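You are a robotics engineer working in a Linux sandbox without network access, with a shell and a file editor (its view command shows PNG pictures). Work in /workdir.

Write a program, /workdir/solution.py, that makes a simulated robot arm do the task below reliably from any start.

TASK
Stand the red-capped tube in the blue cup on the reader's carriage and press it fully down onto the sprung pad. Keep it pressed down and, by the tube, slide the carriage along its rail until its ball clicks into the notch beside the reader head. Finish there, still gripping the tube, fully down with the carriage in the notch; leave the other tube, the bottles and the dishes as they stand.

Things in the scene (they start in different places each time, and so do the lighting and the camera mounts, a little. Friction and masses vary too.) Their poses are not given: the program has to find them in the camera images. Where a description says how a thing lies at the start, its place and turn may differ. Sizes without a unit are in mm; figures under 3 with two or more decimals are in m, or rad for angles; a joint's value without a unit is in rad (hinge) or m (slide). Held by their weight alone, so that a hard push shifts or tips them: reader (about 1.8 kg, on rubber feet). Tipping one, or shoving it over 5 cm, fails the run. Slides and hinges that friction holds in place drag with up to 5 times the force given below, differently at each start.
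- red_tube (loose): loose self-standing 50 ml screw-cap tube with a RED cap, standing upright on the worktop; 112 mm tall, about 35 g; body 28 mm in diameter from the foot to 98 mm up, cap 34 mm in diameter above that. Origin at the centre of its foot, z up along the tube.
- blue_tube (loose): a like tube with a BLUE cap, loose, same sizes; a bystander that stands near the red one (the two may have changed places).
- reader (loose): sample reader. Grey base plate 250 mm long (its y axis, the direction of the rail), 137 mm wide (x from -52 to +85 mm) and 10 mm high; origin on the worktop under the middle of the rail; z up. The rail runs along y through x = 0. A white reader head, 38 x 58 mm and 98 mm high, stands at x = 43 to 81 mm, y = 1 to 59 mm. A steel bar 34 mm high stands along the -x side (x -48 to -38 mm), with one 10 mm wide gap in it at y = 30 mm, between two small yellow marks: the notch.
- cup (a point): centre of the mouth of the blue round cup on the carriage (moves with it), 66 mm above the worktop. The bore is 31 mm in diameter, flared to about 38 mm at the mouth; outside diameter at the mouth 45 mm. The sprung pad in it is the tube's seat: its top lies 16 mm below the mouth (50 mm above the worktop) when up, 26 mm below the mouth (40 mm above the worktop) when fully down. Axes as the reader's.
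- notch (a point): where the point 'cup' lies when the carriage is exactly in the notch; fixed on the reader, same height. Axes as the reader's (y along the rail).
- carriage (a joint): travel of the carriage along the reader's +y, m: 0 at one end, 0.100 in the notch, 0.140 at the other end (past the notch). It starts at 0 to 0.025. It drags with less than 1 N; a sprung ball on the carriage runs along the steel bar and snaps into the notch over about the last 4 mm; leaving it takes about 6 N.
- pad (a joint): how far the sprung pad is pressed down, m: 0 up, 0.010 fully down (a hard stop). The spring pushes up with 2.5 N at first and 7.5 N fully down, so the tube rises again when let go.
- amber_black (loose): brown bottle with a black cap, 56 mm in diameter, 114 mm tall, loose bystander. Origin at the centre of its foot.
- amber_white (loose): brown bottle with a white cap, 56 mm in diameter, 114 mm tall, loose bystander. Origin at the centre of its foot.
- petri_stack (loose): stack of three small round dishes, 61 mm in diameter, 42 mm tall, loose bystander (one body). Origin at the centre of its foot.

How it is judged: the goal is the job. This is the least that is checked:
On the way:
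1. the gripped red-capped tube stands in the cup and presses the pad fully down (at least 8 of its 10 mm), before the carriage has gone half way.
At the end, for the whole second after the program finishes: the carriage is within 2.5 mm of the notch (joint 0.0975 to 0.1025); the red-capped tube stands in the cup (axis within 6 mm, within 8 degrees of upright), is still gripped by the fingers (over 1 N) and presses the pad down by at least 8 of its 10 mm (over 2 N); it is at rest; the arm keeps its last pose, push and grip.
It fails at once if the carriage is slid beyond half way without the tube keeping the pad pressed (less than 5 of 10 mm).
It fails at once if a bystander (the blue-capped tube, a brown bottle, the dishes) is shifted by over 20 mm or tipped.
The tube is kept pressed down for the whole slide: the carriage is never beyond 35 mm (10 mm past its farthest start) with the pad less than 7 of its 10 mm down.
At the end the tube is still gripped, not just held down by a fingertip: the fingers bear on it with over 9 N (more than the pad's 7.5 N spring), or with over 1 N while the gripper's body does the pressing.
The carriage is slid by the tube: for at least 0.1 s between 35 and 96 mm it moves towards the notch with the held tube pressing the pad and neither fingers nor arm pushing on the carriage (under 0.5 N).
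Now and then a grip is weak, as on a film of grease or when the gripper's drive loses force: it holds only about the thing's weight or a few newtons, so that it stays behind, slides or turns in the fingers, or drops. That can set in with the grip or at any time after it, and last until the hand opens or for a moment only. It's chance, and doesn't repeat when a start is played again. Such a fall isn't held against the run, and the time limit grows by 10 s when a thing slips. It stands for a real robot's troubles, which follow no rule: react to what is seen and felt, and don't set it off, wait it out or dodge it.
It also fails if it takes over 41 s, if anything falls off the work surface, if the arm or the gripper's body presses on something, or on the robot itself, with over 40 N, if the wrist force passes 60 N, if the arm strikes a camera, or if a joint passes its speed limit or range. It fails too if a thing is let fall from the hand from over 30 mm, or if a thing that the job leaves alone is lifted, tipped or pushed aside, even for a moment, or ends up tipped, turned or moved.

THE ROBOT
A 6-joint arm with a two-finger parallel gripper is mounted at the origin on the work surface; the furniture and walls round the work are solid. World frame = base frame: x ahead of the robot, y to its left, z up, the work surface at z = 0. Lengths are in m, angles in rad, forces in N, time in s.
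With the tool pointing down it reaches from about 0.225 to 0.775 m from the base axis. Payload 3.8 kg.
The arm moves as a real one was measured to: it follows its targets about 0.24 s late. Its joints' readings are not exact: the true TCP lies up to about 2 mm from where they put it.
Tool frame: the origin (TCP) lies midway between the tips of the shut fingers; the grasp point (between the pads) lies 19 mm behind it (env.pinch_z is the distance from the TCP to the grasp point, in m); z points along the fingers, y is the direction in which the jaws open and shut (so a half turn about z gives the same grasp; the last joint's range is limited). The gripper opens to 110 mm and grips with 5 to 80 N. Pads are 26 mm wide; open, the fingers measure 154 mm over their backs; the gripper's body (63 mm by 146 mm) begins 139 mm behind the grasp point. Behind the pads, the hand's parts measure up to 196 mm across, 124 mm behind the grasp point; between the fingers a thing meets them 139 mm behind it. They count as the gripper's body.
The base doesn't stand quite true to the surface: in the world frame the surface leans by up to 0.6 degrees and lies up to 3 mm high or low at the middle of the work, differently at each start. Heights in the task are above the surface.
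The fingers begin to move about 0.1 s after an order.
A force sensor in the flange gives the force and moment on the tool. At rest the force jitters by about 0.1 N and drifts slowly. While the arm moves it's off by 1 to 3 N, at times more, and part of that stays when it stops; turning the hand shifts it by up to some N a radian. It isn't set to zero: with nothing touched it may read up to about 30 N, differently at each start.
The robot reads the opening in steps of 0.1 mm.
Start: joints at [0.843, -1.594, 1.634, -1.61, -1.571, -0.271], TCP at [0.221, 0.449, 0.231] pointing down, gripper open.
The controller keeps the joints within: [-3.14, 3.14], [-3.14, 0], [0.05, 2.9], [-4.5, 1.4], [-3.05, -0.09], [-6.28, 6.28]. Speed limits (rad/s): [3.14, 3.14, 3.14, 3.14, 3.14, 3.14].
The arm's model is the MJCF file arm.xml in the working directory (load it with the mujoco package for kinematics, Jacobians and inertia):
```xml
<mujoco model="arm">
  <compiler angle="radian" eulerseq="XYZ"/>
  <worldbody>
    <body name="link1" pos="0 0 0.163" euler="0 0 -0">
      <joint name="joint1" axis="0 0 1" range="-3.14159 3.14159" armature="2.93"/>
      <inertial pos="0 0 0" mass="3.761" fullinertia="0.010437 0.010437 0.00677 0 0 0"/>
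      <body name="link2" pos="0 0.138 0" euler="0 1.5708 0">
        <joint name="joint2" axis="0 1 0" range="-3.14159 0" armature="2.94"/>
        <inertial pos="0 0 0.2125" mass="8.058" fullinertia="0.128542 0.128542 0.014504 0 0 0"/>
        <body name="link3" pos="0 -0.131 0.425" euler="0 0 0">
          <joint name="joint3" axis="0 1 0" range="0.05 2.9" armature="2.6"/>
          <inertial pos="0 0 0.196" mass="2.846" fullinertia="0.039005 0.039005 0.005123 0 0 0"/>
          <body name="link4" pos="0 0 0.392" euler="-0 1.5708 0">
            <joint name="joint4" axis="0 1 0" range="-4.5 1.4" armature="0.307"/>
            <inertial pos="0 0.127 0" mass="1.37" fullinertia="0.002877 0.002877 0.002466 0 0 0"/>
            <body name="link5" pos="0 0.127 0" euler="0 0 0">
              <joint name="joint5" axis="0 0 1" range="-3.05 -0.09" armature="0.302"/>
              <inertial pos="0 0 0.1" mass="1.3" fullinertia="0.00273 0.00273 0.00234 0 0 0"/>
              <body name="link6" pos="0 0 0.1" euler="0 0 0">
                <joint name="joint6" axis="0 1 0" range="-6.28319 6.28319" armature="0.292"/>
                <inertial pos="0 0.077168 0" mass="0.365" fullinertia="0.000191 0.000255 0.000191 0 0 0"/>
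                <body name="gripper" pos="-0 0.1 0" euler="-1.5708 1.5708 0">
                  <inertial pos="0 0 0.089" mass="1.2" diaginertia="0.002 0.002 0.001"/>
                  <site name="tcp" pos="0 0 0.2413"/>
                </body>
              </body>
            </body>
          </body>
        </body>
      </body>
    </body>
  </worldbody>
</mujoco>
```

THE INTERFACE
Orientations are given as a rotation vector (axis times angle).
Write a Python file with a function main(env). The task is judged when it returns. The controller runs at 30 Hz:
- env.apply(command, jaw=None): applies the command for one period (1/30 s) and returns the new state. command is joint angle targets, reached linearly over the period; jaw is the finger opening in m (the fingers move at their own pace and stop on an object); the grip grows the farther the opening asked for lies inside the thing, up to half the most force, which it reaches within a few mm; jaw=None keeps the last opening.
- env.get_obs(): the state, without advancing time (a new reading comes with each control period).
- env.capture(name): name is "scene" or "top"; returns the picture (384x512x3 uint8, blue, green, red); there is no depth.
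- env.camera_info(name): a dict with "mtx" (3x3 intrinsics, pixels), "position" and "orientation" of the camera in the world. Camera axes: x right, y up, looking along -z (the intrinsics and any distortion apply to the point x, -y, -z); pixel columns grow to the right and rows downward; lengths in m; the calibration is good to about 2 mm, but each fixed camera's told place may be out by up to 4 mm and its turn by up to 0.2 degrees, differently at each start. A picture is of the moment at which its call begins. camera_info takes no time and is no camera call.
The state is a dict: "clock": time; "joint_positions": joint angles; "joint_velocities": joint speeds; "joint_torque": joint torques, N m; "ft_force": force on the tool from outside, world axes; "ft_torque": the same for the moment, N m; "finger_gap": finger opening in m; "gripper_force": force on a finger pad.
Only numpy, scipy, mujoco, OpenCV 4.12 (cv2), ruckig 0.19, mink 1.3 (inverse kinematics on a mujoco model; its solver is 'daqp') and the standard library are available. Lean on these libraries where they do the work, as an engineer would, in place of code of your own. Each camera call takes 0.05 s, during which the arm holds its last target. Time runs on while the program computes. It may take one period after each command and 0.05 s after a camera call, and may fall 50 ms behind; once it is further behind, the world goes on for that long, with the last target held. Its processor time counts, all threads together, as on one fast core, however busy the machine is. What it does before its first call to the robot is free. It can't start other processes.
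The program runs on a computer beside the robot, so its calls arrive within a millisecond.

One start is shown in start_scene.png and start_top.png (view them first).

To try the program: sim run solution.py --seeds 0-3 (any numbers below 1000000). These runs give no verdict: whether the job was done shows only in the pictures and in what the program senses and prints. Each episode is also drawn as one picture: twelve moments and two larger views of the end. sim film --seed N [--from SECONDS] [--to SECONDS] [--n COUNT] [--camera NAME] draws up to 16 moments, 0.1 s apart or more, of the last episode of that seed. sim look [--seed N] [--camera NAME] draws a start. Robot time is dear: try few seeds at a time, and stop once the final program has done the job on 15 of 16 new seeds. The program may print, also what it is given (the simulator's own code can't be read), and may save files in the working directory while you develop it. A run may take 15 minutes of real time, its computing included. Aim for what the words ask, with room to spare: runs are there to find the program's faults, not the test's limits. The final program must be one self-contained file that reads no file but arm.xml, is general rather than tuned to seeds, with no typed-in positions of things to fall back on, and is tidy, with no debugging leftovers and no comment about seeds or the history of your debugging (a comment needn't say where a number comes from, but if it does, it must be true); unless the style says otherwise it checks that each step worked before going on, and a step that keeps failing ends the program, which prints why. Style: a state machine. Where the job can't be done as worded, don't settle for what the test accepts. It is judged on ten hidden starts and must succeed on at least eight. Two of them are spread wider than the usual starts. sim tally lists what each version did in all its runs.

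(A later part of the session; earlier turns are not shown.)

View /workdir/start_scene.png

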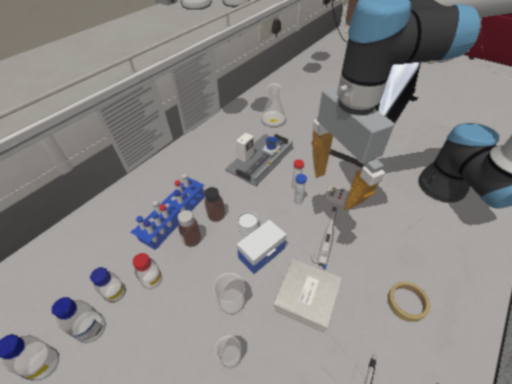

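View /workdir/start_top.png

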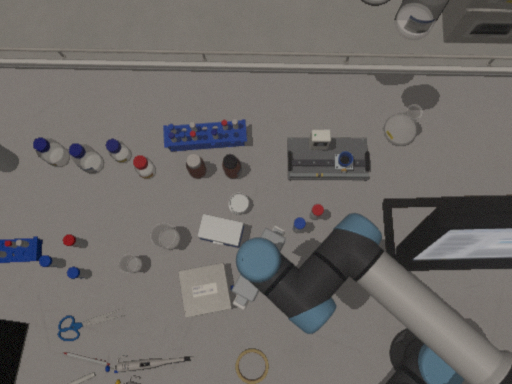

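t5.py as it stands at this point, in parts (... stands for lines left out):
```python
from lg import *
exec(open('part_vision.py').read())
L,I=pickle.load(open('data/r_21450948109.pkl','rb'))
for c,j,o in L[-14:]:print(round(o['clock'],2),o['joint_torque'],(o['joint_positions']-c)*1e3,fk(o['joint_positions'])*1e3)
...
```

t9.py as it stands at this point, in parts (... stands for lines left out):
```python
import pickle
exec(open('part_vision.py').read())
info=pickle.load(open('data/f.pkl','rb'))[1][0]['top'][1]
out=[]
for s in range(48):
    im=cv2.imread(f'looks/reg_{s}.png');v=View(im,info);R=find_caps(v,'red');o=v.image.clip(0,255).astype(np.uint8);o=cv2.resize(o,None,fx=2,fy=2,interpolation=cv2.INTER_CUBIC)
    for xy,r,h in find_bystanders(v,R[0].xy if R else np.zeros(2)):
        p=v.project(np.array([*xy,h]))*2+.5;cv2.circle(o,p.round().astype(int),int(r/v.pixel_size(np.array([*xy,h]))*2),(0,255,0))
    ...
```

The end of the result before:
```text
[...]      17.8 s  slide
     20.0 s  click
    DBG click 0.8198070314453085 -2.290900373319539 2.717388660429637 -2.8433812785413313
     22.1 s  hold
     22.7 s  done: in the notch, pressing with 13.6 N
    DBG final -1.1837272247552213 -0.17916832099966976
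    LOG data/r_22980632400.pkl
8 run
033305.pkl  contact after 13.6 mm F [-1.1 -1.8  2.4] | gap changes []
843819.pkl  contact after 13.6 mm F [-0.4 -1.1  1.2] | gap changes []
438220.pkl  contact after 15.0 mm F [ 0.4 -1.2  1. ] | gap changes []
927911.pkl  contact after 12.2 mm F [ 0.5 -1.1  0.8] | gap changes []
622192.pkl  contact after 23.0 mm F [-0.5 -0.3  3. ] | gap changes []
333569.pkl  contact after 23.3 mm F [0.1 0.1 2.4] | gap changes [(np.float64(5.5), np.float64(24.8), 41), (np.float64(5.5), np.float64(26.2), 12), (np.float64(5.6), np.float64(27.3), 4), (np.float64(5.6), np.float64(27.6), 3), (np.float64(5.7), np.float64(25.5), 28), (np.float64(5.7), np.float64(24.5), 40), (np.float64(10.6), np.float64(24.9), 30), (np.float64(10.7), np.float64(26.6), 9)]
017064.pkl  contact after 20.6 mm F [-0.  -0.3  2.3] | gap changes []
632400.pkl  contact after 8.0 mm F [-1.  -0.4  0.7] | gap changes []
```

```bash
cd /workdir; cat > t11.py <<'E'
from lg import *
import glob
src=open('part_vision.py').read()
def test(src,label):
    g={};exec(src.replace("        on_reader = cover","        self.error=error.reshape(n,n,3);self.model=(cover@colours).reshape(n,n,3);self.seen=seen.reshape(n,n,3);self.pose=pose\n        on_reader = cover"),g)
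    A=[];out=[];seen=set()
    for f in sorted(glob.glob('data/r_*.pkl')):
        L,I=pickle.load(open(f,'rb'));key=tuple(I[0][2]['position'])
        if key in seen:continue
        seen.add(key);v=g['View'](I[0][1],I[0][2]);r=g['find_reader'](v);out.append(np.r_[r.cup*1e3,r.notch*1e3,np.degrees(g['bearing'](r.rail)),r.match])
        X,Y=np.meshgrid(np.arange(45,-45,-.2),np.arange(45,-45,-.2));P=np.stack([r.cup[0]+Y*1e-3,r.cup[1]+X*1e-3,0*X+.066],-1);uv=(v.project(P)-r.corner).astype(np.float32)
        A.append(np.hstack([cv2.remap(a.astype(np.float32),uv[...,0],uv[...,1],cv2.INTER_CUBIC) for a in(r.seen*1.5,r.model*1.5,128+4*r.error)]))
    im=np.mean(A,0).clip(0,255).astype(np.uint8)
    for k in range(3):cv2.circle(im,(225+450*k,225),112,(0,255,0))
    return np.array(out),im
a,i1=test(src,'old')
new=src.replace("        cone(y, 18, 56, 22.5, 66),                  # cup\n        cone(y, 15, 54, 15, 54),  ","        cone(y, 18, 31, 18, 56),                    # cup\n        cone(y, 18, 56, 22.5, 66),\n        cone(y, 14.5, 53, 14.5, 53),")
b,i2=test(new,'new');print((b-a).mean(0),(b-a).std(0),a[:,-1].mean())
cv2.imwrite('z.png',np.vstack([i1,i2]))
E
OMP_NUM_THREADS=1 python t11.py; python lg.py data/r_22977333569.pkl 10.5 16 3| awk '{print $1,$(NF-1),$NF}' | paste -sd'|'
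```

View /workdir/z.png

```text
[ 0.09 -0.28  0.03  0.02  0.03  0.01] [0.16 0.4  0.08 0.08 0.04 0.01] 0.8714062288389333
10.51 24.5 40.0|10.61 24.5 40.0|10.71 27.4 3.9|10.81 24.5 40.0|10.91 24.5 40.0|11.01 24.5 40.0|11.21 24.5 40.0|11.31 24.5 40.0|11.41 24.5 40.0|11.51 24.5 40.0|11.61 24.5 40.0|11.71 24.5 40.0|11.81 24.5 40.0|11.91 24.5 40.0|12.01 24.5 40.0|12.11 24.5 40.0|12.21 24.5 40.0|12.31 24.5 40.0|12.41 24.5 40.0|12.51 24.5 40.0|12.61 24.5 40.0|12.71 24.5 40.0|12.81 24.5 40.0|12.91 24.5 40.0|13.01 24.5 40.0|13.11 24.5 40.0|13.21 24.5 40.0|13.31 24.5 40.0|13.41 24.5 40.0|13.51 24.5 40.0|13.61 24.5 40.0|13.71 24.5 40.0|13.81 24.5 40.0|13.91 24.5 40.0|14.01 24.5 40.0|14.11 24.5 40.0|14.21 24.5 40.0|14.31 24.5 40.0|14.41 24.5 40.0|14.51 24.5 40.0|14.61 24.5 40.0|14.71 24.5 40.0|14.81 24.5 40.0|14.91 24.5 40.0|15.01 24.5 40.0|15.11 24.5 40.0|15.21 24.5 40.0|15.31 24.5 40.0|15.41 24.5 40.0|15.51 24.5 40.0|15.61 24.5 40.0|15.71 24.5 40.0|15.81 24.5 40.0|15.91 24.5 40.0
```

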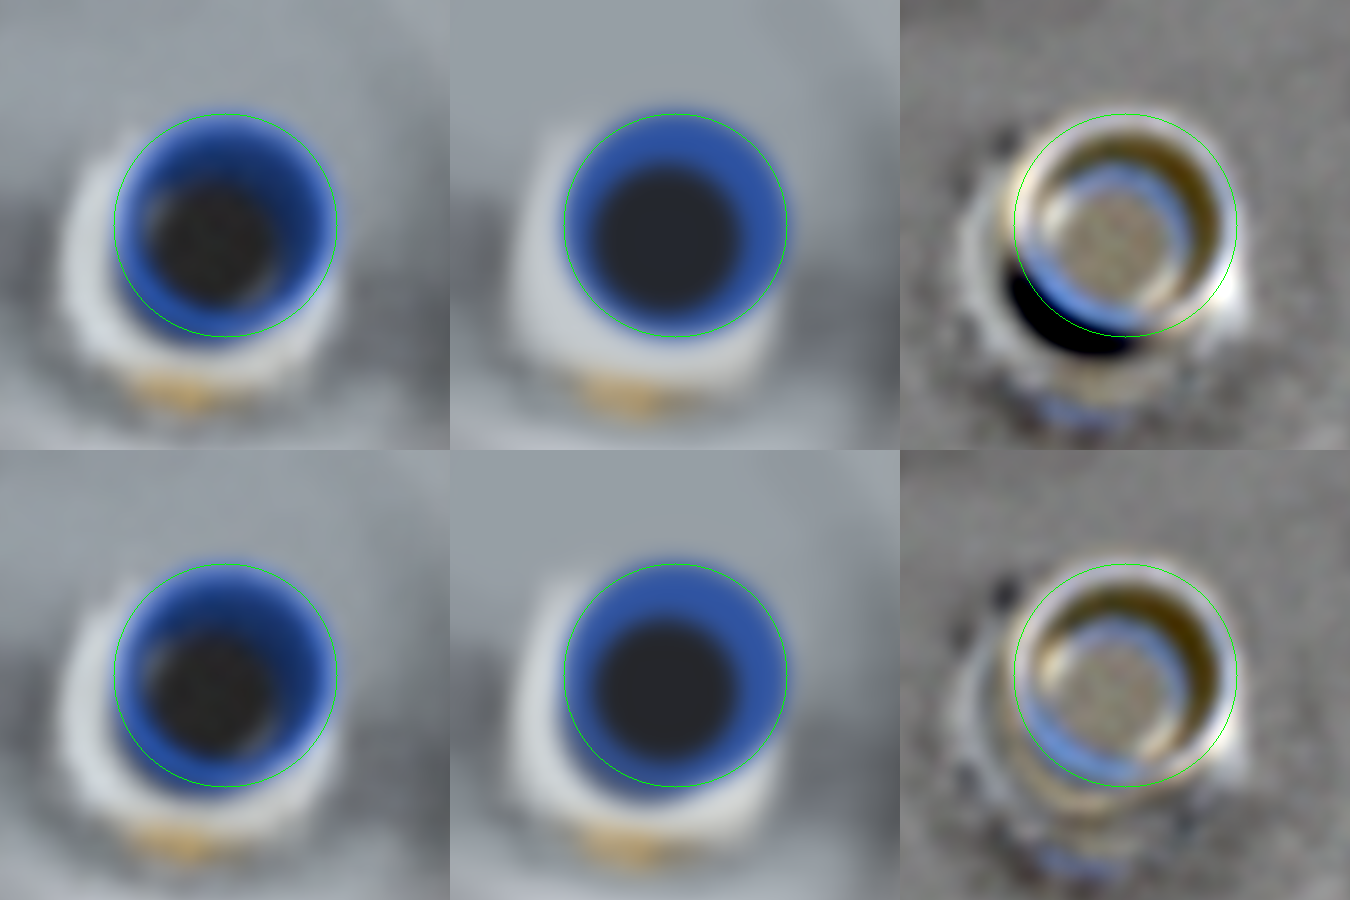

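```bash
cd /workdir; cat > solution.py <<'E'
"""Stand the red-capped tube in the reader's cup, press it down and slide it into the notch.

The cameras find the reader, the tube and the things round it. The hand leans, because upright
it would bring the forearm down on the monitor, and takes the tube just under its cap. The wrist
sensor then guides the tube into the cup, holds the pad on its stop and feels the ball click.
The job itself is the state machine in class Job.
"""

from collections import Counter, deque, namedtuple

import cv2
import mink
import mujoco
import numpy as np
from ruckig import InputParameter, OutputParameter, Result, Ruckig, Synchronization
from scipy.linalg import block_diag
from scipy.spatial.transform import Rotation

MM = 1e-3
DT = 1 / 30
LAG = 0.24                      # of the arm behind its targets
REACH = (0.225, 0.775)

# Sizes of the things; heights are above the worktop.
TUBE_HEIGHT, CAP_CENTRE = 112 * MM, 105 * MM
CAP_RADIUS, BODY_RADIUS = 17 * MM, 14 * MM
CUP_MOUTH, PAD_UP, PAD_DOWN = 66 * MM, 50 * MM, 40 * MM
NOTCH_Y = 30 * MM
READER_HEAD = ((0.043, 0.001, 0), (0.081, 0.059, 0.098))    # corners, in the reader's axes
READER_BASE = ((-0.048, -0.125, 0), (0.03, 0.125, 0.034))


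class Failure(Exception):
    """The job cannot go on; the message says why."""


def heading(angle):
    return np.array([np.cos(angle), np.sin(angle)])


def bearing(vector):
    return np.arctan2(vector[1], vector[0])


# ------------------------------------------------------------------------------------- vision

class View:
    """One picture, balanced so that the worktop is a fixed grey, with its camera's geometry."""

    WORKTOP = 128

    def __init__(self, image, info):
        worktop = np.median(image[::4, ::4], axis=(0, 1))
        self.image = (image * (self.WORKTOP / worktop)).astype(np.float32)
        self.position = np.asarray(info["position"], float)
        axes = Rotation.from_rotvec(info["orientation"]).as_matrix() * [1, -1, -1]
        self.to_pixels = info["mtx"] @ axes.T
        self.focal = info["mtx"][0, 0]

    def project(self, points):
        h = (points - self.position) @ self.to_pixels.T
        return h[..., :2] / h[..., 2:]

    def locate(self, pixel, height):
        """Where the ray through a pixel meets the level plane at that height (x, y)."""
        ray = np.linalg.solve(self.to_pixels, [*pixel, 1])
        return self.position[:2] + ray[:2] * (height - self.position[2]) / ray[2]

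    def pixel_size(self, point):
        return (point - self.position) @ self.to_pixels[2] / self.focal

    def sample(self, points):
        """Grey levels at world points."""
        u, v = np.moveaxis(self.project(points).round().astype(int), -1, 0)
        rows, columns, _ = self.image.shape
        return self.image[v.clip(0, rows - 1), u.clip(0, columns - 1)].mean(-1)

    def colour(self, name):
        """Per pixel: how strong the colour is, and whether the pixel is mostly of it."""
        b, g, r = cv2.split(self.image)
        if name == "red":       # the last term cancels the orange of the fingers
            strength = r - g - 0.6 * np.maximum(g - b, 0)
            return strength, (strength > 0.33 * r) & (strength > 20)
        if name == "blue":      # the last term weakens the greener blue of the arm
            strength = b - g + 0.25 * (b - r) - 0.5 * np.maximum(g - r, 0)
            return strength, (strength > 0.3 * b) & (strength > 14)
        b, g, r = cv2.split(cv2.blur(self.image, (3, 3)))
        if name == "brown":
            strength = r - g
            near_red = cv2.dilate(np.uint8(strength > 50), np.ones((7, 7))) > 0
            dark = r < 0.85 * self.WORKTOP
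            return strength, (strength > np.maximum(0.09 * r, 6)) & dark & ~near_red
        strength = (b + g + r) / 3 - self.WORKTOP       # white
        return strength, strength > 0.1 * self.WORKTOP

    def blobs(self, name, height):
        """The patches of a colour, taken to lie at the given height."""
        strength, mask = self.colour(name)
        mask = cv2.morphologyEx(np.uint8(mask), cv2.MORPH_CLOSE, np.ones((2, 2), np.uint8))
        contours, _ = cv2.findContours(mask, cv2.RETR_EXTERNAL, cv2.CHAIN_APPROX_NONE)
        return [Blob(self, c, strength, height) for c in contours if cv2.contourArea(c) >= 10]


class Blob:
    """A coloured patch: its place, to a fraction of a pixel, and its size and shape."""

    def __init__(self, view, contour, strength, height):
        x, y, w, h = cv2.boundingRect(contour)
        corner = np.maximum([x - 3, y - 3], 0)
        patch = strength[corner[1]:y + h + 3, corner[0]:x + w + 3]
        inside, square = np.zeros(patch.shape, np.uint8), np.ones((3, 3))
        cv2.fillConvexPoly(inside, cv2.convexHull(contour) - corner.astype(np.int32), 1)
        level = max(np.percentile(patch[inside > 0], 75), 1)
        # Edge pixels are compared with their neighbours, so that shadows do not shift the centre.
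        within = np.maximum(cv2.dilate(patch * inside, square, iterations=2), 0.3 * level)
        cover = np.clip((patch / within - 0.2) / 0.55, 0, 1) * cv2.dilate(inside, square)
        moments = cv2.moments(np.maximum(cover, cv2.erode(inside, square)))
        area = max(moments["m00"], 1)
        self.xy = view.locate(corner + np.array([moments["m10"], moments["m01"]]) / area, height)
        scale = view.pixel_size(np.append(self.xy, height))
        self.diameter = 2 * np.sqrt(area / np.pi) * scale       # of a disc as large
        middle, sides, _ = cv2.minAreaRect(contour)
        self.middle = view.locate(middle, height)
        self.width, self.length = (np.sort(sides) + 1) * scale
        u, v = (np.array([x + w / 2, y + h / 2]) - corner).astype(int)
        self.hollow = patch[v - 1:v + 1, u - 1:u + 1].mean() < 0.3 * level


def box(x0, x1, y0, y1, z0, z1):
    """A solid, given as its lower and upper outline."""
    outline = np.array([[x0, y0], [x1, y0], [x1, y1], [x0, y1]], float)
    return np.insert(outline, 2, z0, axis=1), np.insert(outline, 2, z1, axis=1)


def cone(y, r0, z0, r1, z1):
    ring = heading(np.linspace(0, 2 * np.pi, 24, endpoint=False)).T
    return (np.insert(ring * r0 + [0, y], 2, z0, axis=1),
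            np.insert(ring * r1 + [0, y], 2, z1, axis=1))


def reader_solids(y):
    """What the top camera sees of the reader with its cup at y, in mm, in drawing order."""
    return [
        box(-52, 85, -125, 125, 0, 10),             # plate
        box(-10, 10, -114, 114, 10, 18),            # rail
        box(-30, 30, -124, -114, 10, 32),           # end stops
        box(-30, 30, 114, 124, 10, 32),
        box(-24, 24, y - 27, y + 27, 20, 31),       # carriage
        box(-31, -23, y - 7, y + 7, 31, 31),        # ball holder
        box(-48, -38, -122, 25, 10, 34),            # bar
        box(-48, -38, 35, 122, 10, 34),
        box(-48, -38, 20, 25, 34, 34),              # marks
        box(-48, -38, 35, 40, 34, 34),
        box(45, 80, 3, 57, 10, 96),                 # head
        box(44, 44, 10, 50, 52, 88),                # its window
        cone(y, 18, 31, 18, 56),                    # cup
        cone(y, 18, 56, 22.5, 66),
        cone(y, 14.5, 53, 14.5, 53),                # the pad as seen through the bore
    ]


class Reader:
    """The reader's place, found by fitting a drawing of it to the top camera's picture.

    A fit is the cup's x and y (mm), the reader's turn (rad / 100) and the cup's y on it (mm).
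    """

    OVERSAMPLE, WINDOW = 5, 108

    def __init__(self, view, cup_xy):
        self.view = view
        fit = self.coarse_fit(cup_xy)
        centre = view.project(self.to_world(fit, np.array([16.0, 0, 20])))
        size = np.array(view.image.shape[1::-1])
        self.corner = np.clip(centre.astype(int) - self.WINDOW // 2, 0, size - self.WINDOW)
        fit, self.match = self.refine(fit)
        self.across, self.rail = heading(fit[2] / 100), heading(fit[2] / 100 + np.pi / 2)
        self.cup, self.to_notch = fit[:2] * MM, NOTCH_Y - fit[3] * MM
        self.notch = self.cup + self.to_notch * self.rail

    def to_local(self, points):
        offset = points[:, :2] - self.notch
        return np.c_[offset @ self.across, offset @ self.rail + NOTCH_Y, points[:, 2]]

    @staticmethod
    def to_world(fit, points):
        turn = Rotation.from_rotvec([0, 0, fit[2] / 100]).as_matrix()
        return ((points - [0, fit[3], 0]) @ turn.T + [fit[0], fit[1], 0]) * MM

    def coarse_fit(self, cup_xy):
        """The fit that puts the head on white and the end stops on black."""
        head = [[x, y, 96] for x in (51, 62, 73) for y in (9, 30, 51)]
        stops = [[x, y, 30] for x in (-22, 0, 22) for y in (-119, 119)]
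        fits = [np.array([*cup_xy / MM, turn, y])
                for turn in np.arange(-314, 314, 4) for y in np.arange(-70, -39, 6)]
        points = np.array(head + stops, float)
        grey = self.view.sample(np.array([self.to_world(fit, points) for fit in fits]))
        return fits[np.argmax(grey[:, :len(head)].mean(1) - grey[:, len(head):].mean(1))]

    def faces(self, fit):
        """An oversampled picture of face numbers; 0 is the worktop."""
        labels = np.zeros((self.WINDOW * self.OVERSAMPLE,) * 2, np.uint8)
        for k, solid in enumerate(reader_solids(fit[3])):
            pixels = self.view.project(self.to_world(fit, np.vstack(solid))) - self.corner
            fine = (((pixels + 0.5) * self.OVERSAMPLE - 0.5) * 16).round().astype(np.int32)
            cv2.fillConvexPoly(labels, cv2.convexHull(fine), 2 * k + 1, shift=4)
            cv2.fillConvexPoly(labels, fine[len(fine) // 2:], 2 * k + 2, shift=4)
        return labels

    def shrink(self, fine):
        """An oversampled picture as the camera would give it, one row per pixel."""
        small = cv2.resize(fine, (self.WINDOW,) * 2, interpolation=cv2.INTER_AREA)
        return cv2.GaussianBlur(np.float32(small), (0, 0), 0.65).reshape(self.WINDOW ** 2, -1)

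    def draw(self, fit, colours):
        palette = np.zeros((256, 1, 3), np.uint8)
        palette[:len(colours), 0] = colours.clip(0, 255)
        return self.shrink(cv2.applyColorMap(self.faces(fit), palette)).ravel()

    def refine(self, fit):
        """Fit face colours and place by turns, with shadows and clutter weighted down.

        Returns the fit and the share of the picture's variance that the drawing explains.
        """
        (u, v), n = self.corner, self.WINDOW
        seen = self.view.image[v:v + n, u:u + n].reshape(-1, 3)
        weight, ridge = np.ones(n * n), 0.05
        for _ in range(9):
            labels = self.faces(fit)
            cover = np.hstack([self.shrink(np.uint8(labels == k) * np.uint8(255)) / 255
                               for k in range(labels.max() + 1)])
            weighted = cover.T * weight
            colours = np.linalg.solve(weighted @ cover + ridge * np.eye(len(weighted)),
                                      weighted @ seen + ridge * seen.mean())
            error = seen - cover @ colours
            weight = 1 / (1 + (error ** 2).mean(1) / 15 ** 2)
            slopes = np.array([self.draw(fit + h, colours) - self.draw(fit - h, colours)
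                               for h in 0.5 * np.eye(4)])
            weighted = slopes * weight.repeat(3)
            step = np.linalg.lstsq(weighted @ slopes.T, weighted @ error.ravel(), rcond=None)[0]
            fit = fit + np.clip(1.5 * step, -3, 3)
            if np.abs(step).max() < 0.05:
                break
        on_reader = cover[:, 0] < 0.5
        return fit, 1 - error[on_reader].var() / seen[on_reader].var()


def within_reach(xy):
    return REACH[0] < np.linalg.norm(xy) < REACH[1]


def find_reader(top):
    cups = [b for b in top.blobs("blue", CUP_MOUTH)
            if b.hollow and 36 * MM < b.length < 60 * MM and within_reach(b.xy)]
    readers = [r for r in (Reader(top, b.xy) for b in cups) if r.match > 0.5]
    return max(readers, key=lambda r: r.match, default=None)


def find_red_cap(view, height, near, within):
    """The place of the whole red cap at that height that is nearest to a place, or None."""
    caps = [b.xy for b in view.blobs("red", height)
            if 28.5 * MM < b.diameter < 38 * MM and b.length < 44 * MM
            and within_reach(b.xy) and np.linalg.norm(b.xy - near) < within]
    return min(caps, key=lambda xy: np.linalg.norm(xy - near), default=None)


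def find_bystanders(top, tube_xy):
    """The loose things to keep clear of, as upright cylinders (xy, radius, height)."""
    things = [(b.xy, CAP_RADIUS, TUBE_HEIGHT) for b in top.blobs("blue", CAP_CENTRE)
              if not b.hollow and 20 * MM < b.diameter < 45 * MM]
    things += [(b.middle, 30 * MM, 114 * MM) for b in top.blobs("brown", 40 * MM)
               if b.width > 18 * MM and 42 * MM < b.length < 90 * MM]
    things += [(b.middle, 31 * MM, 42 * MM) for b in top.blobs("white", 42 * MM)
               if b.width > 42 * MM and b.length < 80 * MM]
    return [t for t in things if t[1] < np.linalg.norm(t[0] - tube_xy) < 0.5]


# -------------------------------------------------------------------- kinematics and planning
# A pose is (x, y, z, lean, tilt): the point between the pads that the tube's axis passes
# through, the bearing towards which the hand leans, and how far it leans. The jaws stay level.

Grip = namedtuple("Grip", "height tilt")
BODY_GRIP = Grip(57 * MM, np.radians(45))       # under the cap: stiff enough for the slide
CAP_GRIPS = [Grip(CAP_CENTRE, np.radians(tilt)) for tilt in (45, 25, 0)]    # for tight places
BITE = 17 * MM                                  # from the fingertips back to the pose's point
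OPEN, AJAR, SHUT = 54 * MM, 44 * MM, 14 * MM    # openings asked of the jaws
HOLDING = 2 * BODY_RADIUS
CARRY_HEIGHT = 132 * MM                         # of the tube's foot: above every loose thing

# Keep-out boxes round the cell's fixed furniture, as lower and upper corners.
FURNITURE = [
    ((0.24, -0.5, 0), (0.355, 0.075, 0.443)),   # monitor
    ((0.21, -0.5, 0), (0.46, 0.08, 0.2)),       # its stand
    ((0.655, -0.5, 0.41), (1.0, 1.2, 0.485)),   # shelf
]
# Capsules round the links: body, from, to, radius.
LINKS = [
    ("link2", (0, 0, 0), (0, 0, 0.425), 0.055),
    ("link3", (0, 0.13, 0), (0, 0.02, 0), 0.058),
    ("link3", (0, 0, 0), (0, 0, 0.392), 0.042),
    ("link4", (0, -0.02, 0), (0, 0.127, 0), 0.045),
    ("link5", (0, 0, -0.015), (0, 0, 0.1), 0.045),
    ("link6", (0, -0.02, 0), (0, 0.1, 0), 0.045),
]


def holding(xy, foot_height, lean, grip):
    """The pose that holds the tube with its foot at the given place."""
    return np.array([*xy, foot_height + grip.height, lean, grip.tilt])


def moved(pose, xy=(0, 0), z=0):
    return pose + [*xy, z, 0, 0]


def cap_of(pose):
    """The centre of the cap of a tube held by its body."""
    return pose[:3] + [0, 0, CAP_CENTRE - BODY_GRIP.height]


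def hand_points(opening):
    """Points on the gripper and where its fingers pass as they shut, in the tool frame."""
    body = [(x, y, -z) for x in (-31.5, 0, 31.5) for y in np.linspace(-73, 73, 11)
            for z in (158, 184, 210, 236)]
    behind_tip = np.arange(0, 151, 7.5)
    backs = opening / MM / 2 + np.interp(behind_tip, [0, 38, 110], [10, 22, 44])
    fingers = [(x, side * y, -z) for z, back in zip(behind_tip, backs) for x in (-13, 13)
               for side in (-1, 1) for y in np.linspace(11, back, 4)]
    return np.array(body + fingers) * MM


def box_distance(points, low, high):
    return np.linalg.norm(points - np.clip(points, low, high), axis=1)


class Kinematics:
    """Joint angles for poses, each solution starting from the last."""

    def __init__(self, model, joints):
        self.state = mink.Configuration(model, np.array(joints))
        self.task = mink.FrameTask("tcp", "site", position_cost=1.0, orientation_cost=1.0)
        self.limits = [mink.ConfigurationLimit(model)]

    def solve(self, pose):
        """The joint angles, or None if the pose is out of reach."""
        turn = mink.SO3.from_rpy_radians(np.pi, pose[4], pose[3]) @ mink.SO3.from_z_radians(np.pi)
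        tcp = pose[:3] + turn.apply(np.array([0, 0, BITE]))
        self.task.set_target(mink.SE3.from_rotation_and_translation(turn, tcp))
        for _ in range(25):
            change = mink.solve_ik(self.state, [self.task], 1.0, "daqp", 1e-8, limits=self.limits)
            largest = np.abs(change).max()
            self.state.integrate_inplace(change, 0.4 / max(largest, 0.4))
            if largest < 2e-3:
                break
        return self.state.q if np.abs(self.task.compute_error(self.state)).max() < 1e-4 else None


class Workcell:
    """Clearances, routes and lines of sight among the furniture and the things found."""

    AMPLE = 16 * MM
    PER_LINK = 24

    def __init__(self, model, joints, reader, bystanders):
        self.kinematics, self.home = Kinematics(model, joints), np.array(joints)
        self.reader, self.bystanders = reader, bystanders
        self.hands = {opening: hand_points(opening) for opening in (OPEN, HOLDING)}
        self.links = [(body, np.linspace(a, b, self.PER_LINK)) for body, a, b, _ in LINKS]
        self.radii = np.r_[np.repeat([link[3] for link in LINKS], self.PER_LINK),
                           np.zeros(len(self.hands[OPEN]))]

    def spheres(self, pose, opening):
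        """Centres of the spheres that stand for the arm, or None if the pose is out of reach."""
        self.kinematics.state.update(self.home)
        if self.kinematics.solve(pose) is None:
            return None
        data = self.kinematics.state.data
        parts = [(data.body(name), points) for name, points in self.links]
        parts.append((data.site("tcp"), self.hands[opening]))
        return np.vstack([frame.xpos + points @ frame.xmat.reshape(3, 3).T
                          for frame, points in parts])

    def clearance(self, poses, opening=HOLDING):
        """The arm's least distance from anything over the poses, from 0 up to AMPLE."""
        least = self.AMPLE
        for pose in poses:
            points = self.spheres(pose, opening)
            if points is None:
                return 0.0
            local = self.reader.to_local(points)
            distances = [box_distance(points, *corners) for corners in FURNITURE]
            distances += [box_distance(local, *corners) for corners in (READER_HEAD, READER_BASE)]
            for xy, radius, height in self.bystanders:
                aside = np.linalg.norm(points[:, :2] - xy, axis=1) - radius
                distances.append(np.hypot(aside.clip(0), (points[:, 2] - height).clip(0)))
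            least = min(least, (np.min(distances, axis=0) - self.radii).min())
            if least <= 0:
                return 0.0
        return least

    def cameras_seeing(self, pose, cameras):
        """Those of the cameras that have a free view of the held cap."""
        points, cap = self.spheres(pose, HOLDING), cap_of(pose)
        if points is None:
            return []

        def free(position):
            ray = (position - cap) / np.linalg.norm(position - cap)
            aside = np.linalg.norm(np.cross(points - cap, ray), axis=1) - self.radii
            return aside[(points - cap) @ ray > CAP_RADIUS].min(initial=1) > CAP_RADIUS + 8 * MM

        return [name for name, position in cameras.items() if free(position)]

    def route(self, start, goal, opening=HOLDING):
        """Waypoints to the goal, straight if there is room, else by a detour; or None."""
        detours = [np.r_[start[:3], goal[3:]], np.r_[goal[:3], start[3:]]]
        detours += [moved((start + goal) / 2, (x, y), z)
                    for x in (0, -0.06) for y in (0, 0.08) for z in (0, 0.05)]
        enough = 0.9 * min(self.clearance([start, goal], opening), 10 * MM)
        most, best = 0.0, None
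        for waypoints in [[goal]] + [[via, goal] for via in detours]:
            legs = [np.linspace(a, b, 10)[1:] for a, b in zip([start] + waypoints, waypoints)]
            room = self.clearance(np.vstack(legs), opening)
            if room > most:
                most, best = room, waypoints
            if room > enough:
                break
        return best

    def ranked_leans(self, preferred, spread, places, grip, opening):
        """The leans that leave room at all the places (xy, foot height), as (merit, lean).

        Roomy leans near the preferred one come first.
        """
        ranked = []
        for turn in np.linspace(-spread, spread, 25):
            poses = [holding(*place, preferred + turn, grip) for place in places]
            if room := self.clearance(poses, opening):
                ranked.append((room - 3 * MM * abs(turn), preferred + turn))
        return sorted(ranked, reverse=True)

    def slide_lean(self):
        """The lean for pressing and sliding, about along the rail; or None."""
        reader = self.reader
        places = [(xy, PAD_DOWN) for xy in np.linspace(reader.notch, reader.cup, 3)]
        places.append((reader.cup, CARRY_HEIGHT))
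        along = bearing(reader.rail) % (2 * np.pi)
        ranked = self.ranked_leans(along, np.radians(60), places, BODY_GRIP, HOLDING)
        return ranked[0][1] if ranked else None

    def transfer(self, start, tube_xy, slide_lean):
        """How to bring the tube to the cup: (grip, lean at the tube, lean at the cup), or None."""
        at_tube = [(tube_xy, 0), (tube_xy, CARRY_HEIGHT)]
        at_cup = [(self.reader.cup, PAD_UP), (self.reader.cup, CARRY_HEIGHT)]
        options = []
        for grip in [BODY_GRIP] + CAP_GRIPS:
            if grip is BODY_GRIP:
                cup_merit, cup_lean, penalty = self.AMPLE, slide_lean, 0
            elif ranked := self.ranked_leans(slide_lean, np.radians(48), at_cup, grip, OPEN):
                (cup_merit, cup_lean), penalty = ranked[0], 4 * MM      # it costs a regrip
            else:
                continue
            over_cup = holding(self.reader.cup, CARRY_HEIGHT, cup_lean, grip)
            for merit, lean in self.ranked_leans(cup_lean, np.radians(120), at_tube, grip, OPEN)[:4]:
                over_tube = holding(tube_xy, CARRY_HEIGHT, lean, grip)
                if self.route(start, over_tube, OPEN) and self.route(over_tube, over_cup):
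                    options.append((min(merit, cup_merit) - penalty, grip, lean, cup_lean))
                    break
            if options and max(options)[0] > 9 * MM:
                break
        return max(options)[1:] if options else None


# ---------------------------------------------------------------------------------------- arm

class Arm:
    """Smooth pose moves, the jaws, the cameras and the wrist sensor."""

    JOINT_STEP = 2.5 * DT       # well inside the joints' speed limit

    def __init__(self, env):
        self.model = mujoco.MjModel.from_xml_path("arm.xml")
        self.data = mujoco.MjData(self.model)
        self.env, self.obs, self.jaw = env, env.get_obs(), None
        self.joints = np.array(self.obs["joint_positions"])
        self.kinematics = Kinematics(self.model, self.joints)
        self.readings, self.zero = deque(maxlen=12), np.zeros(6)
        point = self.point
        jaw_axis = self.data.site("tcp").xmat.reshape(3, 3)[:, 1]
        self.target = np.array([*point, bearing(jaw_axis) - np.pi / 2, 0])

    @property
    def point(self):
        """Where the joint readings put the point between the pads."""
        self.data.qpos[:] = self.obs["joint_positions"]
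        mujoco.mj_kinematics(self.model, self.data)
        tcp = self.data.site("tcp")
        return tcp.xpos - BITE * tcp.xmat.reshape(3, 3)[:, 2]

    @property
    def has_tube(self):
        return self.obs["finger_gap"] > 19 * MM

    @property
    def grips_firmly(self):
        return self.has_tube and self.obs["gripper_force"] > 25

    def wrench(self, samples):
        """Force and moment on the tool since the last tare, averaged over the last samples."""
        return np.mean(list(self.readings)[-samples:], axis=0) - self.zero

    def force(self, samples=2):
        return self.wrench(samples)[:3]

    def tare(self):
        self.settle()
        self.wait(0.25)
        self.zero = self.zero + self.wrench(7)

    def contact_offset(self, depth):
        """How far to the side (x, y) a steady contact lies, that deep below the pose's point."""
        force, moment = np.split(self.wrench(8), 2)
        lever = self.point - [0, 0, depth] - self.data.body("link6").xpos
        # The moment about the vertical tells the force along the jaws better than its own reading.
        sideways = np.cross([0, 0, 1], lever)
        force += sideways * (moment[2] - force @ sideways) / (sideways @ sideways + 0.05 ** 2)
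        left_over = moment - np.cross(lever, force)
        return np.array([-left_over[1], left_over[0]]) / max(force[2], 1)

    def step(self, target=None):
        """Command a pose for one period, or more if the joints need it."""
        joints = self.joints
        if target is not None:
            self.target, joints = np.array(target), self.kinematics.solve(target)
            if joints is None:
                raise Failure("a pose is out of the arm's reach")
        periods = 1 + int(np.abs(joints - self.joints).max() / self.JOINT_STEP)
        for command in np.linspace(self.joints, joints, periods + 1)[1:]:
            self.obs = self.env.apply(command, self.jaw)
            self.readings.append(np.r_[self.obs["ft_force"], self.obs["ft_torque"]])
        self.joints = joints

    def wait(self, seconds):
        for _ in range(round(seconds / DT)):
            self.step()

    def move(self, goal, speed=0.4, acceleration=1.5, stop=lambda: False):
        """Move smoothly and straight to a pose; False if the stop condition ended the move."""
        plan, state, now = Ruckig(5, DT), InputParameter(5), OutputParameter(5)
        state.current_position, state.target_position = list(self.target), list(goal)
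        state.max_velocity = [speed] * 3 + [1.3] * 2
        state.max_acceleration = [acceleration] * 3 + [4.0] * 2
        state.max_jerk = [10 * acceleration] * 3 + [30.0] * 2
        state.synchronization = Synchronization.Phase
        result = Result.Working
        while result == Result.Working:
            result = plan.update(state, now)
            now.pass_to_input(state)
            self.step(np.array(now.new_position))
            if stop():
                self.halt()
                return False
        return True

    def lower_gently(self, goal, speed):
        """Move from rest to a pose; False if the hand met something."""
        free = self.force(3)
        return self.move(goal, speed, 0.8, stop=lambda: np.linalg.norm(self.force(3) - free) > 9)

    def halt(self):
        """Take the target back to where the lagging arm is now."""
        self.step(np.r_[self.point, self.target[3:]])

    def settle(self, tolerance=0.001):
        """Wait for the joints to catch up with their targets (tolerance in rad)."""
        for _ in range(24):
            if np.abs(self.obs["joint_positions"] - self.joints).max() < tolerance:
                break
            self.step()

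    def set_jaw(self, opening, speed):
        start = self.obs["finger_gap"]
        for jaw in np.linspace(start, opening, 2 + int(abs(opening - start) / speed / DT))[1:]:
            self.jaw = jaw
            self.step()
        self.wait(0.2)

    def look(self, camera):
        return View(self.env.capture(camera), self.env.camera_info(camera))


# ----------------------------------------------------------------------- the tube in the hand

class TubeEstimate:
    """Where the tube is, in the arm's own coordinates, by weighted least squares.

    Each camera is out by some millimetres, too much for the cup, but by about the same for the
    tube and the cup. Seeing the held cap shows how the tube moved when the jaws shut, and so
    what that error is. The unknowns are the error of the aim (x, y), the tube's slip downwards
    and the error of the joint readings along the jaws.
    """

    def __init__(self, cameras, standing, pick_lean):
        self.cameras, self.standing, self.pick_lean = cameras, standing, pick_lean
        weights = {name: self.weight(name, xy, 3.3 * MM, 4 * MM) for name, xy in standing.items()}
        total = sum(weights.values())
        self.aim = np.linalg.solve(total, sum(weights[name] @ standing[name] for name in standing))
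        self.prior = block_diag(total, (2.5 * MM) ** -2, (1 * MM) ** -2)
        self.forget_views()

    def forget_views(self):
        self.information, self.evidence = self.prior.copy(), np.zeros(4)

    @property
    def unknowns(self):
        return np.linalg.solve(self.information, self.evidence)

    def parallax(self, camera, xy, height=CAP_CENTRE):
        """How a point seems to shift in the level plane as it rises."""
        position = self.cameras[camera]
        return (xy - position[:2]) / (position[2] - height)

    def weight(self, camera, xy, level_error, height_error):
        shift = self.parallax(camera, xy)
        return np.linalg.inv(level_error ** 2 * np.eye(2)
                             + (level_error ** 2 + height_error ** 2) * np.outer(shift, shift))

    def gain(self, lean):
        """How the unknowns displace the held tube; the jaws centre it in one direction only."""
        centring = np.outer(heading(lean), heading(self.pick_lean)) - np.eye(2)
        return np.c_[centring, np.zeros(2), heading(lean + np.pi / 2)]

    def sensitivity(self, camera, pose):
        """How the unknowns show in a view of the held cap, and that view's weight."""
        rows = self.gain(pose[3])
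        rows[:, 2] = -self.parallax(camera, pose[:2], cap_of(pose)[2])
        return rows, self.weight(camera, pose[:2], 0.6 * MM, 0.6 * MM)

    def doubt(self, lean, pose=None, cameras=()):
        """The uncertainty of the tube's place at that lean, after further views at the pose."""
        information = self.information.copy()
        for camera in cameras:
            rows, weight = self.sensitivity(camera, pose)
            information += rows.T @ weight @ rows
        gain = self.gain(lean)
        return np.sqrt(np.trace(gain @ np.linalg.solve(information, gain.T)))

    def expected(self, camera, pose):
        """Where the camera would see the held cap if all the unknowns were nil."""
        return self.standing[camera] + pose[:2] - self.aim

    def add_view(self, camera, pose, seen_xy):
        """Take in a view; False if it is too far out to be put down to the unknowns."""
        rows, weight = self.sensitivity(camera, pose)
        offset = seen_xy - self.expected(camera, pose)
        surprise = offset - rows @ self.unknowns
        spread = rows @ np.linalg.solve(self.information, rows.T) + np.linalg.inv(weight)
        self.information += rows.T @ weight @ rows
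        self.evidence += rows.T @ weight @ offset
        return surprise @ np.linalg.solve(spread, surprise) < 5 ** 2

    def hand_over(self, top_xy, lean):
        """Where the hand must be to hold the tube over a place seen by the top camera."""
        return top_xy + self.aim - self.standing["top"] - self.gain(lean) @ self.unknowns


# ------------------------------------------------------------------------------------ the job

PRESS_FORCE = 14.0              # N: the spring takes 7.5, the rest bears on the hard stop
PRESSED, LET_UP = 11.5, 8.5     # N: above the one the pad is on its stop, below the other maybe not
RUN_UP = 10 * MM                # the slow approach starts this far before the notch


class Job:
    """The state machine: each state is a method that returns the next state.

    look -> reach -> grasp -> lift -> measure -> carry_over -> insert -> press -> slide -> click
    -> hold, with withdraw, set_down, off_the_rim and regrip to recover when a step goes wrong.
    """

    MOST_VISITS = 5

    def __init__(self, env):
        self.arm = Arm(env)
        self.start_joints = self.arm.joints
        x, y, z, lean, _ = self.arm.target
        swing = 0.35            # about the base: takes the arm out of both cameras' way
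        aside = np.hypot(x, y) * heading(bearing((x, y)) + swing)
        self.look_pose = np.array([*aside, z, lean + swing, 0])
        self.reader = self.cell = self.tube = self.grip = None
        self.cup_lean = self.slide_lean = None
        self.cup_xy = None      # the hand's place for the cup at its start
        self.lowest = None      # how low the hand may go while pressing

    def run(self):
        state, visits = self.look, Counter()
        while state:
            name = state.__name__
            visits[name] += 1
            if visits[name] > self.MOST_VISITS:
                raise Failure(f"the step '{name}' keeps failing")
            self.report(name)
            state = state()

    # Helpers

    def report(self, text):
        print(f"{self.arm.obs['clock']:5.1f} s  {text}")

    def because(self, why, state):
        self.report(f"  {why}")
        return state

    def travel(self, goal, opening=HOLDING, **options):
        """Move to a pose by a clear route; False if a stop condition ended the move."""
        waypoints = self.cell.route(self.arm.target, goal, opening)
        if waypoints is None:
            raise Failure("there is no clear route for the arm")
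        return all(self.arm.move(pose, **options) for pose in waypoints)

    def carry(self, goal):
        """Travel with the tube; False if it was lost on the way."""
        return self.travel(goal, speed=0.3, acceleration=1.0, stop=lambda: not self.arm.has_tube)

    def over_tube(self, foot_height):
        return holding(self.tube.aim, foot_height, self.tube.pick_lean, self.grip)

    def best_view(self, cameras):
        """The pose, and its cameras, that tells most about the held tube for the least travel."""
        here = self.arm.target
        over_cup = holding(self.reader.cup, CARRY_HEIGHT, self.cup_lean, BODY_GRIP)
        options = []
        for xy in (here[:2], (here[:2] + over_cup[:2]) / 2, here[:2] + [-0.05, 0.03]):
            for lean in self.cup_lean + np.radians(np.arange(-70, 71, 7)):
                pose = holding(xy, CARRY_HEIGHT, lean, BODY_GRIP)
                if seeing := self.cell.cameras_seeing(pose, cameras):
                    way = (np.abs(pose - here) + np.abs(pose - over_cup)) @ [3, 3, 0, 0.7, 0]
                    cost = self.tube.doubt(self.cup_lean, pose, seeing) + way * MM
                    options.append((cost, pose, seeing))
        for _, pose, seeing in sorted(options, key=lambda option: option[0]):
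            if (self.cell.clearance([pose]) > 12 * MM
                    and self.cell.route(here, pose) and self.cell.route(pose, over_cup)):
                return pose, seeing
        return None, []

    def comply(self, along=0.0, down=0.0, free_along=False):
        """One period at the given speeds along the rail and down, giving way to side forces."""
        arm, reader = self.arm, self.reader
        side = arm.force(3)[:2]
        if not free_along:
            side = reader.across * (side @ reader.across)
        size = np.linalg.norm(side)
        give = side / max(size, 1) * np.clip(0.6 * MM * (size - 1), 0, 5 * MM)
        arm.step(moved(arm.target, (along * reader.rail + give) * DT, -down * DT))

    def sinking(self, gain, fastest):
        """The downward speed that brings the push to PRESS_FORCE without going too low."""
        speed = np.clip(gain * (PRESS_FORCE - self.arm.force()[2]), -3 * MM, fastest)
        return min(speed, max(self.arm.target[2] - self.lowest, 0) / DT)

    def bear_down(self, free_along):
        """Push down until the push is firm: the (height, force) pairs met, or None if it fails."""
        arm, profile, patience = self.arm, [], 12
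        while patience and arm.grips_firmly:
            self.comply(down=self.sinking(0.65 * MM, 8 * MM), free_along=free_along)
            profile.append((arm.point[2], arm.force(1)[2]))
            if min(arm.force(8)[2], arm.force(2)[2]) > PRESSED:
                return np.array(profile)
            if arm.target[2] < self.lowest + 0.1 * MM or len(profile) > 120:
                patience -= 1
        return None

    def pull(self):
        """The force on the tube along the rail, towards the notch's end."""
        return self.arm.force(3)[:2] @ self.reader.rail

    def short_of_notch(self):
        """How far the commanded pose is from the notch, going by the cameras."""
        return self.reader.to_notch - (self.arm.target[:2] - self.cup_xy) @ self.reader.rail

    def take_back(self, distance):
        self.arm.step(moved(self.arm.target, -distance * self.reader.rail))

    def advance(self, speed):
        """One period along the rail with the pad held down; False if the push is lost for good."""
        self.comply(speed, self.sinking(0.35 * MM, 3 * MM))
        if self.arm.grips_firmly and self.arm.force()[2] > LET_UP:
            return True
        self.take_back(speed * LAG)
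        return self.bear_down(free_along=False) is not None

    # States

    def look(self):
        """Find the things and plan the job."""
        arm = self.arm
        arm.move(self.look_pose)
        arm.settle(0.05)
        top, scene = arm.look("top"), arm.look("scene")
        self.reader = find_reader(top)
        if self.reader is None:
            return self.because("the reader with its empty cup is not to be seen", self.look)
        cap = find_red_cap(top, CAP_CENTRE, self.reader.cup, 0.5)
        if cap is None:
            return self.because("no red-capped tube is to be seen standing", self.look)
        self.cell = Workcell(arm.model, self.start_joints, self.reader, find_bystanders(top, cap))
        self.slide_lean = self.cell.slide_lean()
        if self.slide_lean is None:
            raise Failure("the arm has no room to slide the carriage")
        plan = self.cell.transfer(arm.target, cap, self.slide_lean)
        if plan is None:
            raise Failure("the arm has no room to fetch the tube")
        self.grip, pick_lean, self.cup_lean = plan
        cameras, standing = {"top": top.position}, {"top": cap}
        if (from_side := find_red_cap(scene, CAP_CENTRE, cap, 25 * MM)) is not None:
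            cameras["scene"], standing["scene"] = scene.position, from_side
        self.tube = TubeEstimate(cameras, standing, pick_lean)
        return self.reach

    def reach(self):
        """Bring the open fingers down on both sides of the tube."""
        arm = self.arm
        arm.jaw = OPEN
        self.travel(self.over_tube(CARRY_HEIGHT), OPEN)
        arm.settle(0.005)
        if not arm.lower_gently(self.over_tube(0), 0.15):
            return self.because("the hand met something on its way down", self.withdraw)
        return self.grasp

    def grasp(self):
        arm = self.arm
        arm.settle(0.0025)
        arm.set_jaw(SHUT, 0.07)
        if not arm.has_tube:
            return self.because("the jaws shut on nothing", self.withdraw)
        if not arm.grips_firmly:
            arm.set_jaw(AJAR, 0.1)
            return self.because("the grip is weak", self.grasp)
        return self.lift

    def lift(self):
        arm = self.arm
        steady = arm.move(self.over_tube(CARRY_HEIGHT), 0.2, 0.8, stop=lambda: not arm.grips_firmly)
        arm.settle(0.01)
        if not arm.has_tube:
            return self.because("the tube stayed behind", self.withdraw)
        if not (steady and arm.grips_firmly):
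            return self.because("the grip has weakened", self.set_down)
        return self.measure if self.grip is BODY_GRIP else self.carry_over

    def measure(self):
        """Show the held cap to the cameras until its place is known well enough."""
        arm, tube = self.arm, self.tube
        cameras = dict(tube.cameras)
        for _ in range(2):
            pose, seeing = self.best_view(cameras)
            if not seeing:
                self.report("  the cap cannot be shown to a camera; the cup will be found by feel")
                break
            if not self.carry(pose):
                return self.because("the tube fell", self.withdraw)
            arm.settle(0.004)
            if not arm.grips_firmly:
                return self.because("the grip has weakened", self.set_down)
            pose = np.r_[arm.point, pose[3:]]
            for camera in seeing:
                cap = find_red_cap(arm.look(camera), cap_of(pose)[2],
                                   tube.expected(camera, pose), 40 * MM)
                if cap is None:
                    self.report(f"  the {camera} camera does not see the cap")
                    del cameras[camera]
                elif not tube.add_view(camera, pose, cap):
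                    return self.because("the tube has shifted in the fingers", self.start_over)
            if tube.doubt(self.cup_lean) < 1.6 * MM:
                break
        return self.carry_over

    def carry_over(self):
        self.cup_xy = self.tube.hand_over(self.reader.cup, self.cup_lean)
        if not self.carry(holding(self.cup_xy, CARRY_HEIGHT, self.cup_lean, self.grip)):
            return self.because("the tube fell", self.withdraw)
        return self.insert

    def insert(self):
        """Lower the tube into the cup, letting the flare guide it."""
        arm = self.arm
        hover = holding(self.cup_xy, CUP_MOUTH + 11 * MM, self.cup_lean, self.grip)
        arm.move(np.r_[hover[:2], arm.target[2:]], 0.05)
        arm.move(hover, 0.15, 0.8, stop=lambda: not arm.has_tube)
        arm.tare()
        deadline = arm.obs["clock"] + 5
        while arm.has_tube and (foot := arm.point[2] - self.grip.height) > PAD_UP + 2 * MM:
            force = arm.force()
            side = np.linalg.norm(force[:2])
            if force[2] > max(7, 1.7 * side) or arm.obs["clock"] > deadline:
                if foot > PAD_UP + 7 * MM:
                    return self.because("the tube landed on the rim", self.off_the_rim)
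                break
            ease = np.clip(1.4 - max(side, force[2]) / 5, 0, 1)
            self.comply(down=14 * MM * ease, free_along=True)
        if not arm.has_tube:
            return self.because("the tube fell over the cup", self.regrip)
        return self.press if self.grip is BODY_GRIP else self.regrip

    def press(self):
        """Press the pad down to its stop, and check that it was the spring that gave way."""
        self.lowest = PAD_DOWN + BODY_GRIP.height - 6 * MM      # keeps the fingers off the cup
        profile = self.bear_down(free_along=True)
        if profile is None:
            return self.because("the grip does not hold the push", self.regrip)
        above_stop = profile[:, 0] - profile[-1, 0]
        spring = profile[(above_stop > 1 * MM) & (above_stop < 4 * MM), 1]
        if len(spring) == 0 or spring.mean() < 4:
            return self.because("the tube stopped before the spring was pressed", self.regrip)
        self.lowest = self.arm.target[2] - 3.5 * MM
        return self.slide

    def slide(self):
        """Slide the carriage to just before the notch."""
        speed = 0.0
        while abs(left := self.short_of_notch() - RUN_UP) > 0.3 * MM:
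            speed = min(speed + 0.15 * DT, 40 * MM, 5 * MM + 4 * abs(left))
            if not self.advance(np.sign(left) * speed):
                return self.because("the grip does not hold the push", self.regrip)
            if abs(self.pull()) > 16:
                self.take_back(np.sign(left) * (speed * LAG + 2 * MM))
                return self.because("the carriage is held back", self.slide)
        return self.click

    def click(self):
        """Creep on until the ball has pulled the carriage forward and begins to hold it back."""
        speed = 6 * MM
        drag, peak = np.inf, -np.inf
        while self.short_of_notch() > -12 * MM and (pull := self.pull()) > -16:
            if peak - pull > 5:
                self.take_back(speed * LAG + 0.6 * MM)          # to the bottom of the notch
                return self.hold
            drag = min(drag, pull)
            if pull > drag + 2.5:
                peak = max(peak, pull)
            if not self.advance(speed):
                return self.because("the grip does not hold the push", self.regrip)
        return self.because("no click was felt", self.slide)

    def hold(self):
        """Let the push steady, and finish if the tube is still gripped and down."""
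        for _ in range(15):
            if not self.advance(0.0):
                return self.because("the grip does not hold the push", self.regrip)
        self.report(f"done: in the notch, pressing with {self.arm.force(6)[2]:.1f} N")
        return None

    # Recovery

    def withdraw(self):
        """Open the hand, rise and leave the cameras' view."""
        arm = self.arm
        arm.set_jaw(OPEN, 0.15)
        arm.move(moved(arm.target, z=max(0, CARRY_HEIGHT + self.grip.height - arm.target[2])))
        self.travel(self.look_pose, OPEN)
        return self.look

    def stand_tube_back(self):
        """Lower the tube to where it came from, until it touches, and let go."""
        arm = self.arm
        height = arm.target[2] - self.grip.height
        if height > CARRY_HEIGHT - 5 * MM:
            self.carry(self.over_tube(CARRY_HEIGHT))
        arm.move(self.over_tube(min(14 * MM, height)), 0.15, 0.8, stop=lambda: not arm.has_tube)
        arm.tare()
        arm.move(self.over_tube(0), 0.02, stop=lambda: arm.force()[2] > 6 or not arm.has_tube)
        arm.settle(0.0025)
        still_held = arm.has_tube
        arm.set_jaw(OPEN, 0.06)
        return still_held

    def set_down(self):
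        """Stand the tube back for a fresh grip."""
        if not (self.stand_tube_back() and self.arm.lower_gently(self.over_tube(0), 0.05)):
            return self.because("the tube is no longer between the fingers", self.withdraw)
        self.tube.forget_views()
        return self.grasp

    def start_over(self):
        """Stand the tube back and find it anew."""
        self.stand_tube_back()
        return self.withdraw

    def off_the_rim(self):
        """Feel on which side the tube rests on the cup's rim, rise, and aim away from that side."""
        arm = self.arm
        arm.step(np.r_[arm.target[:2], arm.point[2] - 1 * MM, arm.target[3:]])
        arm.wait(0.65)
        contact = arm.contact_offset(self.grip.height)
        self.cup_xy = arm.target[:2] - 4.5 * MM * heading(bearing(contact))
        arm.move(moved(arm.target, z=8 * MM), 0.05)
        return self.insert

    def regrip(self):
        """Let the pad up, leave the tube standing in the cup and take it afresh by its body."""
        arm = self.arm
        while arm.force(3)[2] > 2 and arm.target[2] < PAD_UP + self.grip.height:
            self.comply(down=-14 * MM)
        arm.halt()
        arm.wait(0.1)
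        arm.set_jaw(AJAR if self.grip is BODY_GRIP else OPEN, 0.1)
        self.grip = BODY_GRIP
        grasp = holding(arm.target[:2], PAD_UP, self.slide_lean, BODY_GRIP)
        arm.move(np.r_[arm.target[:3], grasp[3:]])
        if not arm.lower_gently(grasp, 0.1):
            return self.because("the hand met something on its way down", self.withdraw)
        arm.tare()
        arm.set_jaw(SHUT, 0.07)
        if not arm.has_tube:
            return self.because("the tube is not in the cup", self.withdraw)
        return self.press


def main(env):
    try:
        Job(env).run()
    except Failure as failure:
        print(f"Giving up: {failure}.")
E
sed -i 's/with withdraw, set_down, off_the_rim and regrip to recover when a step goes wrong./and the states under "Recovery" for when a step goes wrong./' solution.py
awk 'length>100' solution.py
cat > t12.py <<'E'
import pickle,time,sys
from solution import *
I=pickle.load(open('data/f.pkl','rb'))[1][0];info=I['top'][1]
q0=np.array([0.843, -1.594, 1.634, -1.61, -1.571, -0.271]);m=mujoco.MjModel.from_xml_path('arm.xml');start=np.array([.053,.497,.248,1.47,0]);D=lambda a:round(np.degrees(a))
def plan(r,xy,by):
    t=time.time();W=Workcell(m,q0,r,by);sl=W.slide_lean()
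    if sl is None:return 'NOSLIDE',0,0
    T=W.transfer(start,xy,sl);t=time.time()-t
    if T is None:return 'NOFETCH',0,t
    g,pk,pl=T;c=W.clearance([holding(xy,z,pk,g) for z in np.linspace(0,CARRY_HEIGHT,5)],OPEN);c2=W.clearance([holding(p,z,sl,BODY_GRIP) for p,z in((r.cup,.04),(r.notch,.04),(r.cup,.09),(r.cup,CARRY_HEIGHT))])
    return f'grip {g.height:.3f}/{D(g.tilt)} pick {D(pk)} place {D(pl)} slide {D(sl)} room {c*1e3:.0f} {c2*1e3:.0f}',min(c,c2),t
if sys.argv[1]=='real':
  n=0
  for s in range(80):
    v=View(cv2.imread(f'looks/reg_{s}.png'),info);r=find_reader(v);assert r,s;xy=find_red_cap(v,CAP_CENTRE,r.cup,.5)
    if xy is None:print(s,'hidden');continue
    txt,c,t=plan(r,xy,[t for t in find_bystanders(v,xy) if not(t[2]<.05 and t[0][0]<.37)]);n+='0.105' in txt
    if c<.012 or t>.4:print(s,txt,round(t,2))
  print('cap grips',n)
else:
  g=np.random.default_rng(0);n=0;bad=0
  while n<150:
    r=Reader.__new__(Reader);a=np.radians(g.uniform(45,145));r.rail=heading(a);r.across=heading(a-np.pi/2);r.cup=g.uniform([.39,.11],[.60,.42]);r.to_notch=.09;r.notch=r.cup+.09*r.rail
    xy=g.uniform([.28,.11],[.52,.48]);b=xy+heading(g.uniform(0,6.3))*g.uniform(.06,.2)
    on=lambda p:box_distance(r.to_local(np.array([[*p,0]])),(-.052,-.125,0),(.085,.125,1))[0]<.025
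    if on(xy) or on(b) or b[1]<.1:continue
    n+=1;txt,c,t=plan(r,xy,[(b,.017,.112)])
    if c<.008:print((r.cup*1e3).round(),D(a),(xy*1e3).round(),(b*1e3).round(),txt,round(t,2))
E
export OMP_NUM_THREADS=1; python t12.py real > a.txt & python t12.py wide > b.txt; wait; cat a.txt b.txt
```

```text
            for merit, lean in self.ranked_leans(cup_lean, np.radians(120), at_tube, grip, OPEN)[:4]:
18 hidden
27 hidden
60 hidden
67 hidden
68 grip 0.105/25 pick 161 place 131 slide 131 room 13 13 0.44
cap grips 8
[447. 123.] 109 [284. 411.] [409. 337.] grip 0.057/45 pick 114 place 114 slide 114 room 16 8 0.11
[510. 139.] 122 [374. 137.] [255. 154.] grip 0.057/45 pick 112 place 112 slide 112 room 16 6 0.1
[518. 133.] 110 [339. 323.] [182. 444.] grip 0.057/45 pick 110 place 110 slide 110 room 16 7 0.1
[516. 119.] 91 [362. 110.] [217. 125.] grip 0.057/45 pick 86 place 96 slide 96 room 6 10 0.25
[568. 111.] 82 [494. 234.] [353. 105.] grip 0.057/45 pick 137 place 87 slide 87 room 16 7 0.09
[416. 226.] 60 [337. 112.] [532. 153.] grip 0.057/45 pick 85 place 75 slide 75 room 7 13 0.19
[593. 130.] 111 [462. 195.] [503. 148.] grip 0.057/45 pick 136 place 106 slide 106 room 16 7 0.09
[595. 288.] 64 [312. 112.] [210. 176.] grip 0.057/45 pick 94 place 124 slide 124 room 8 13 0.25
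[598. 117.] 56 [518. 220.] [385. 252.] grip 0.057/45 pick 91 place 91 slide 91 room 16 8 0.07
```

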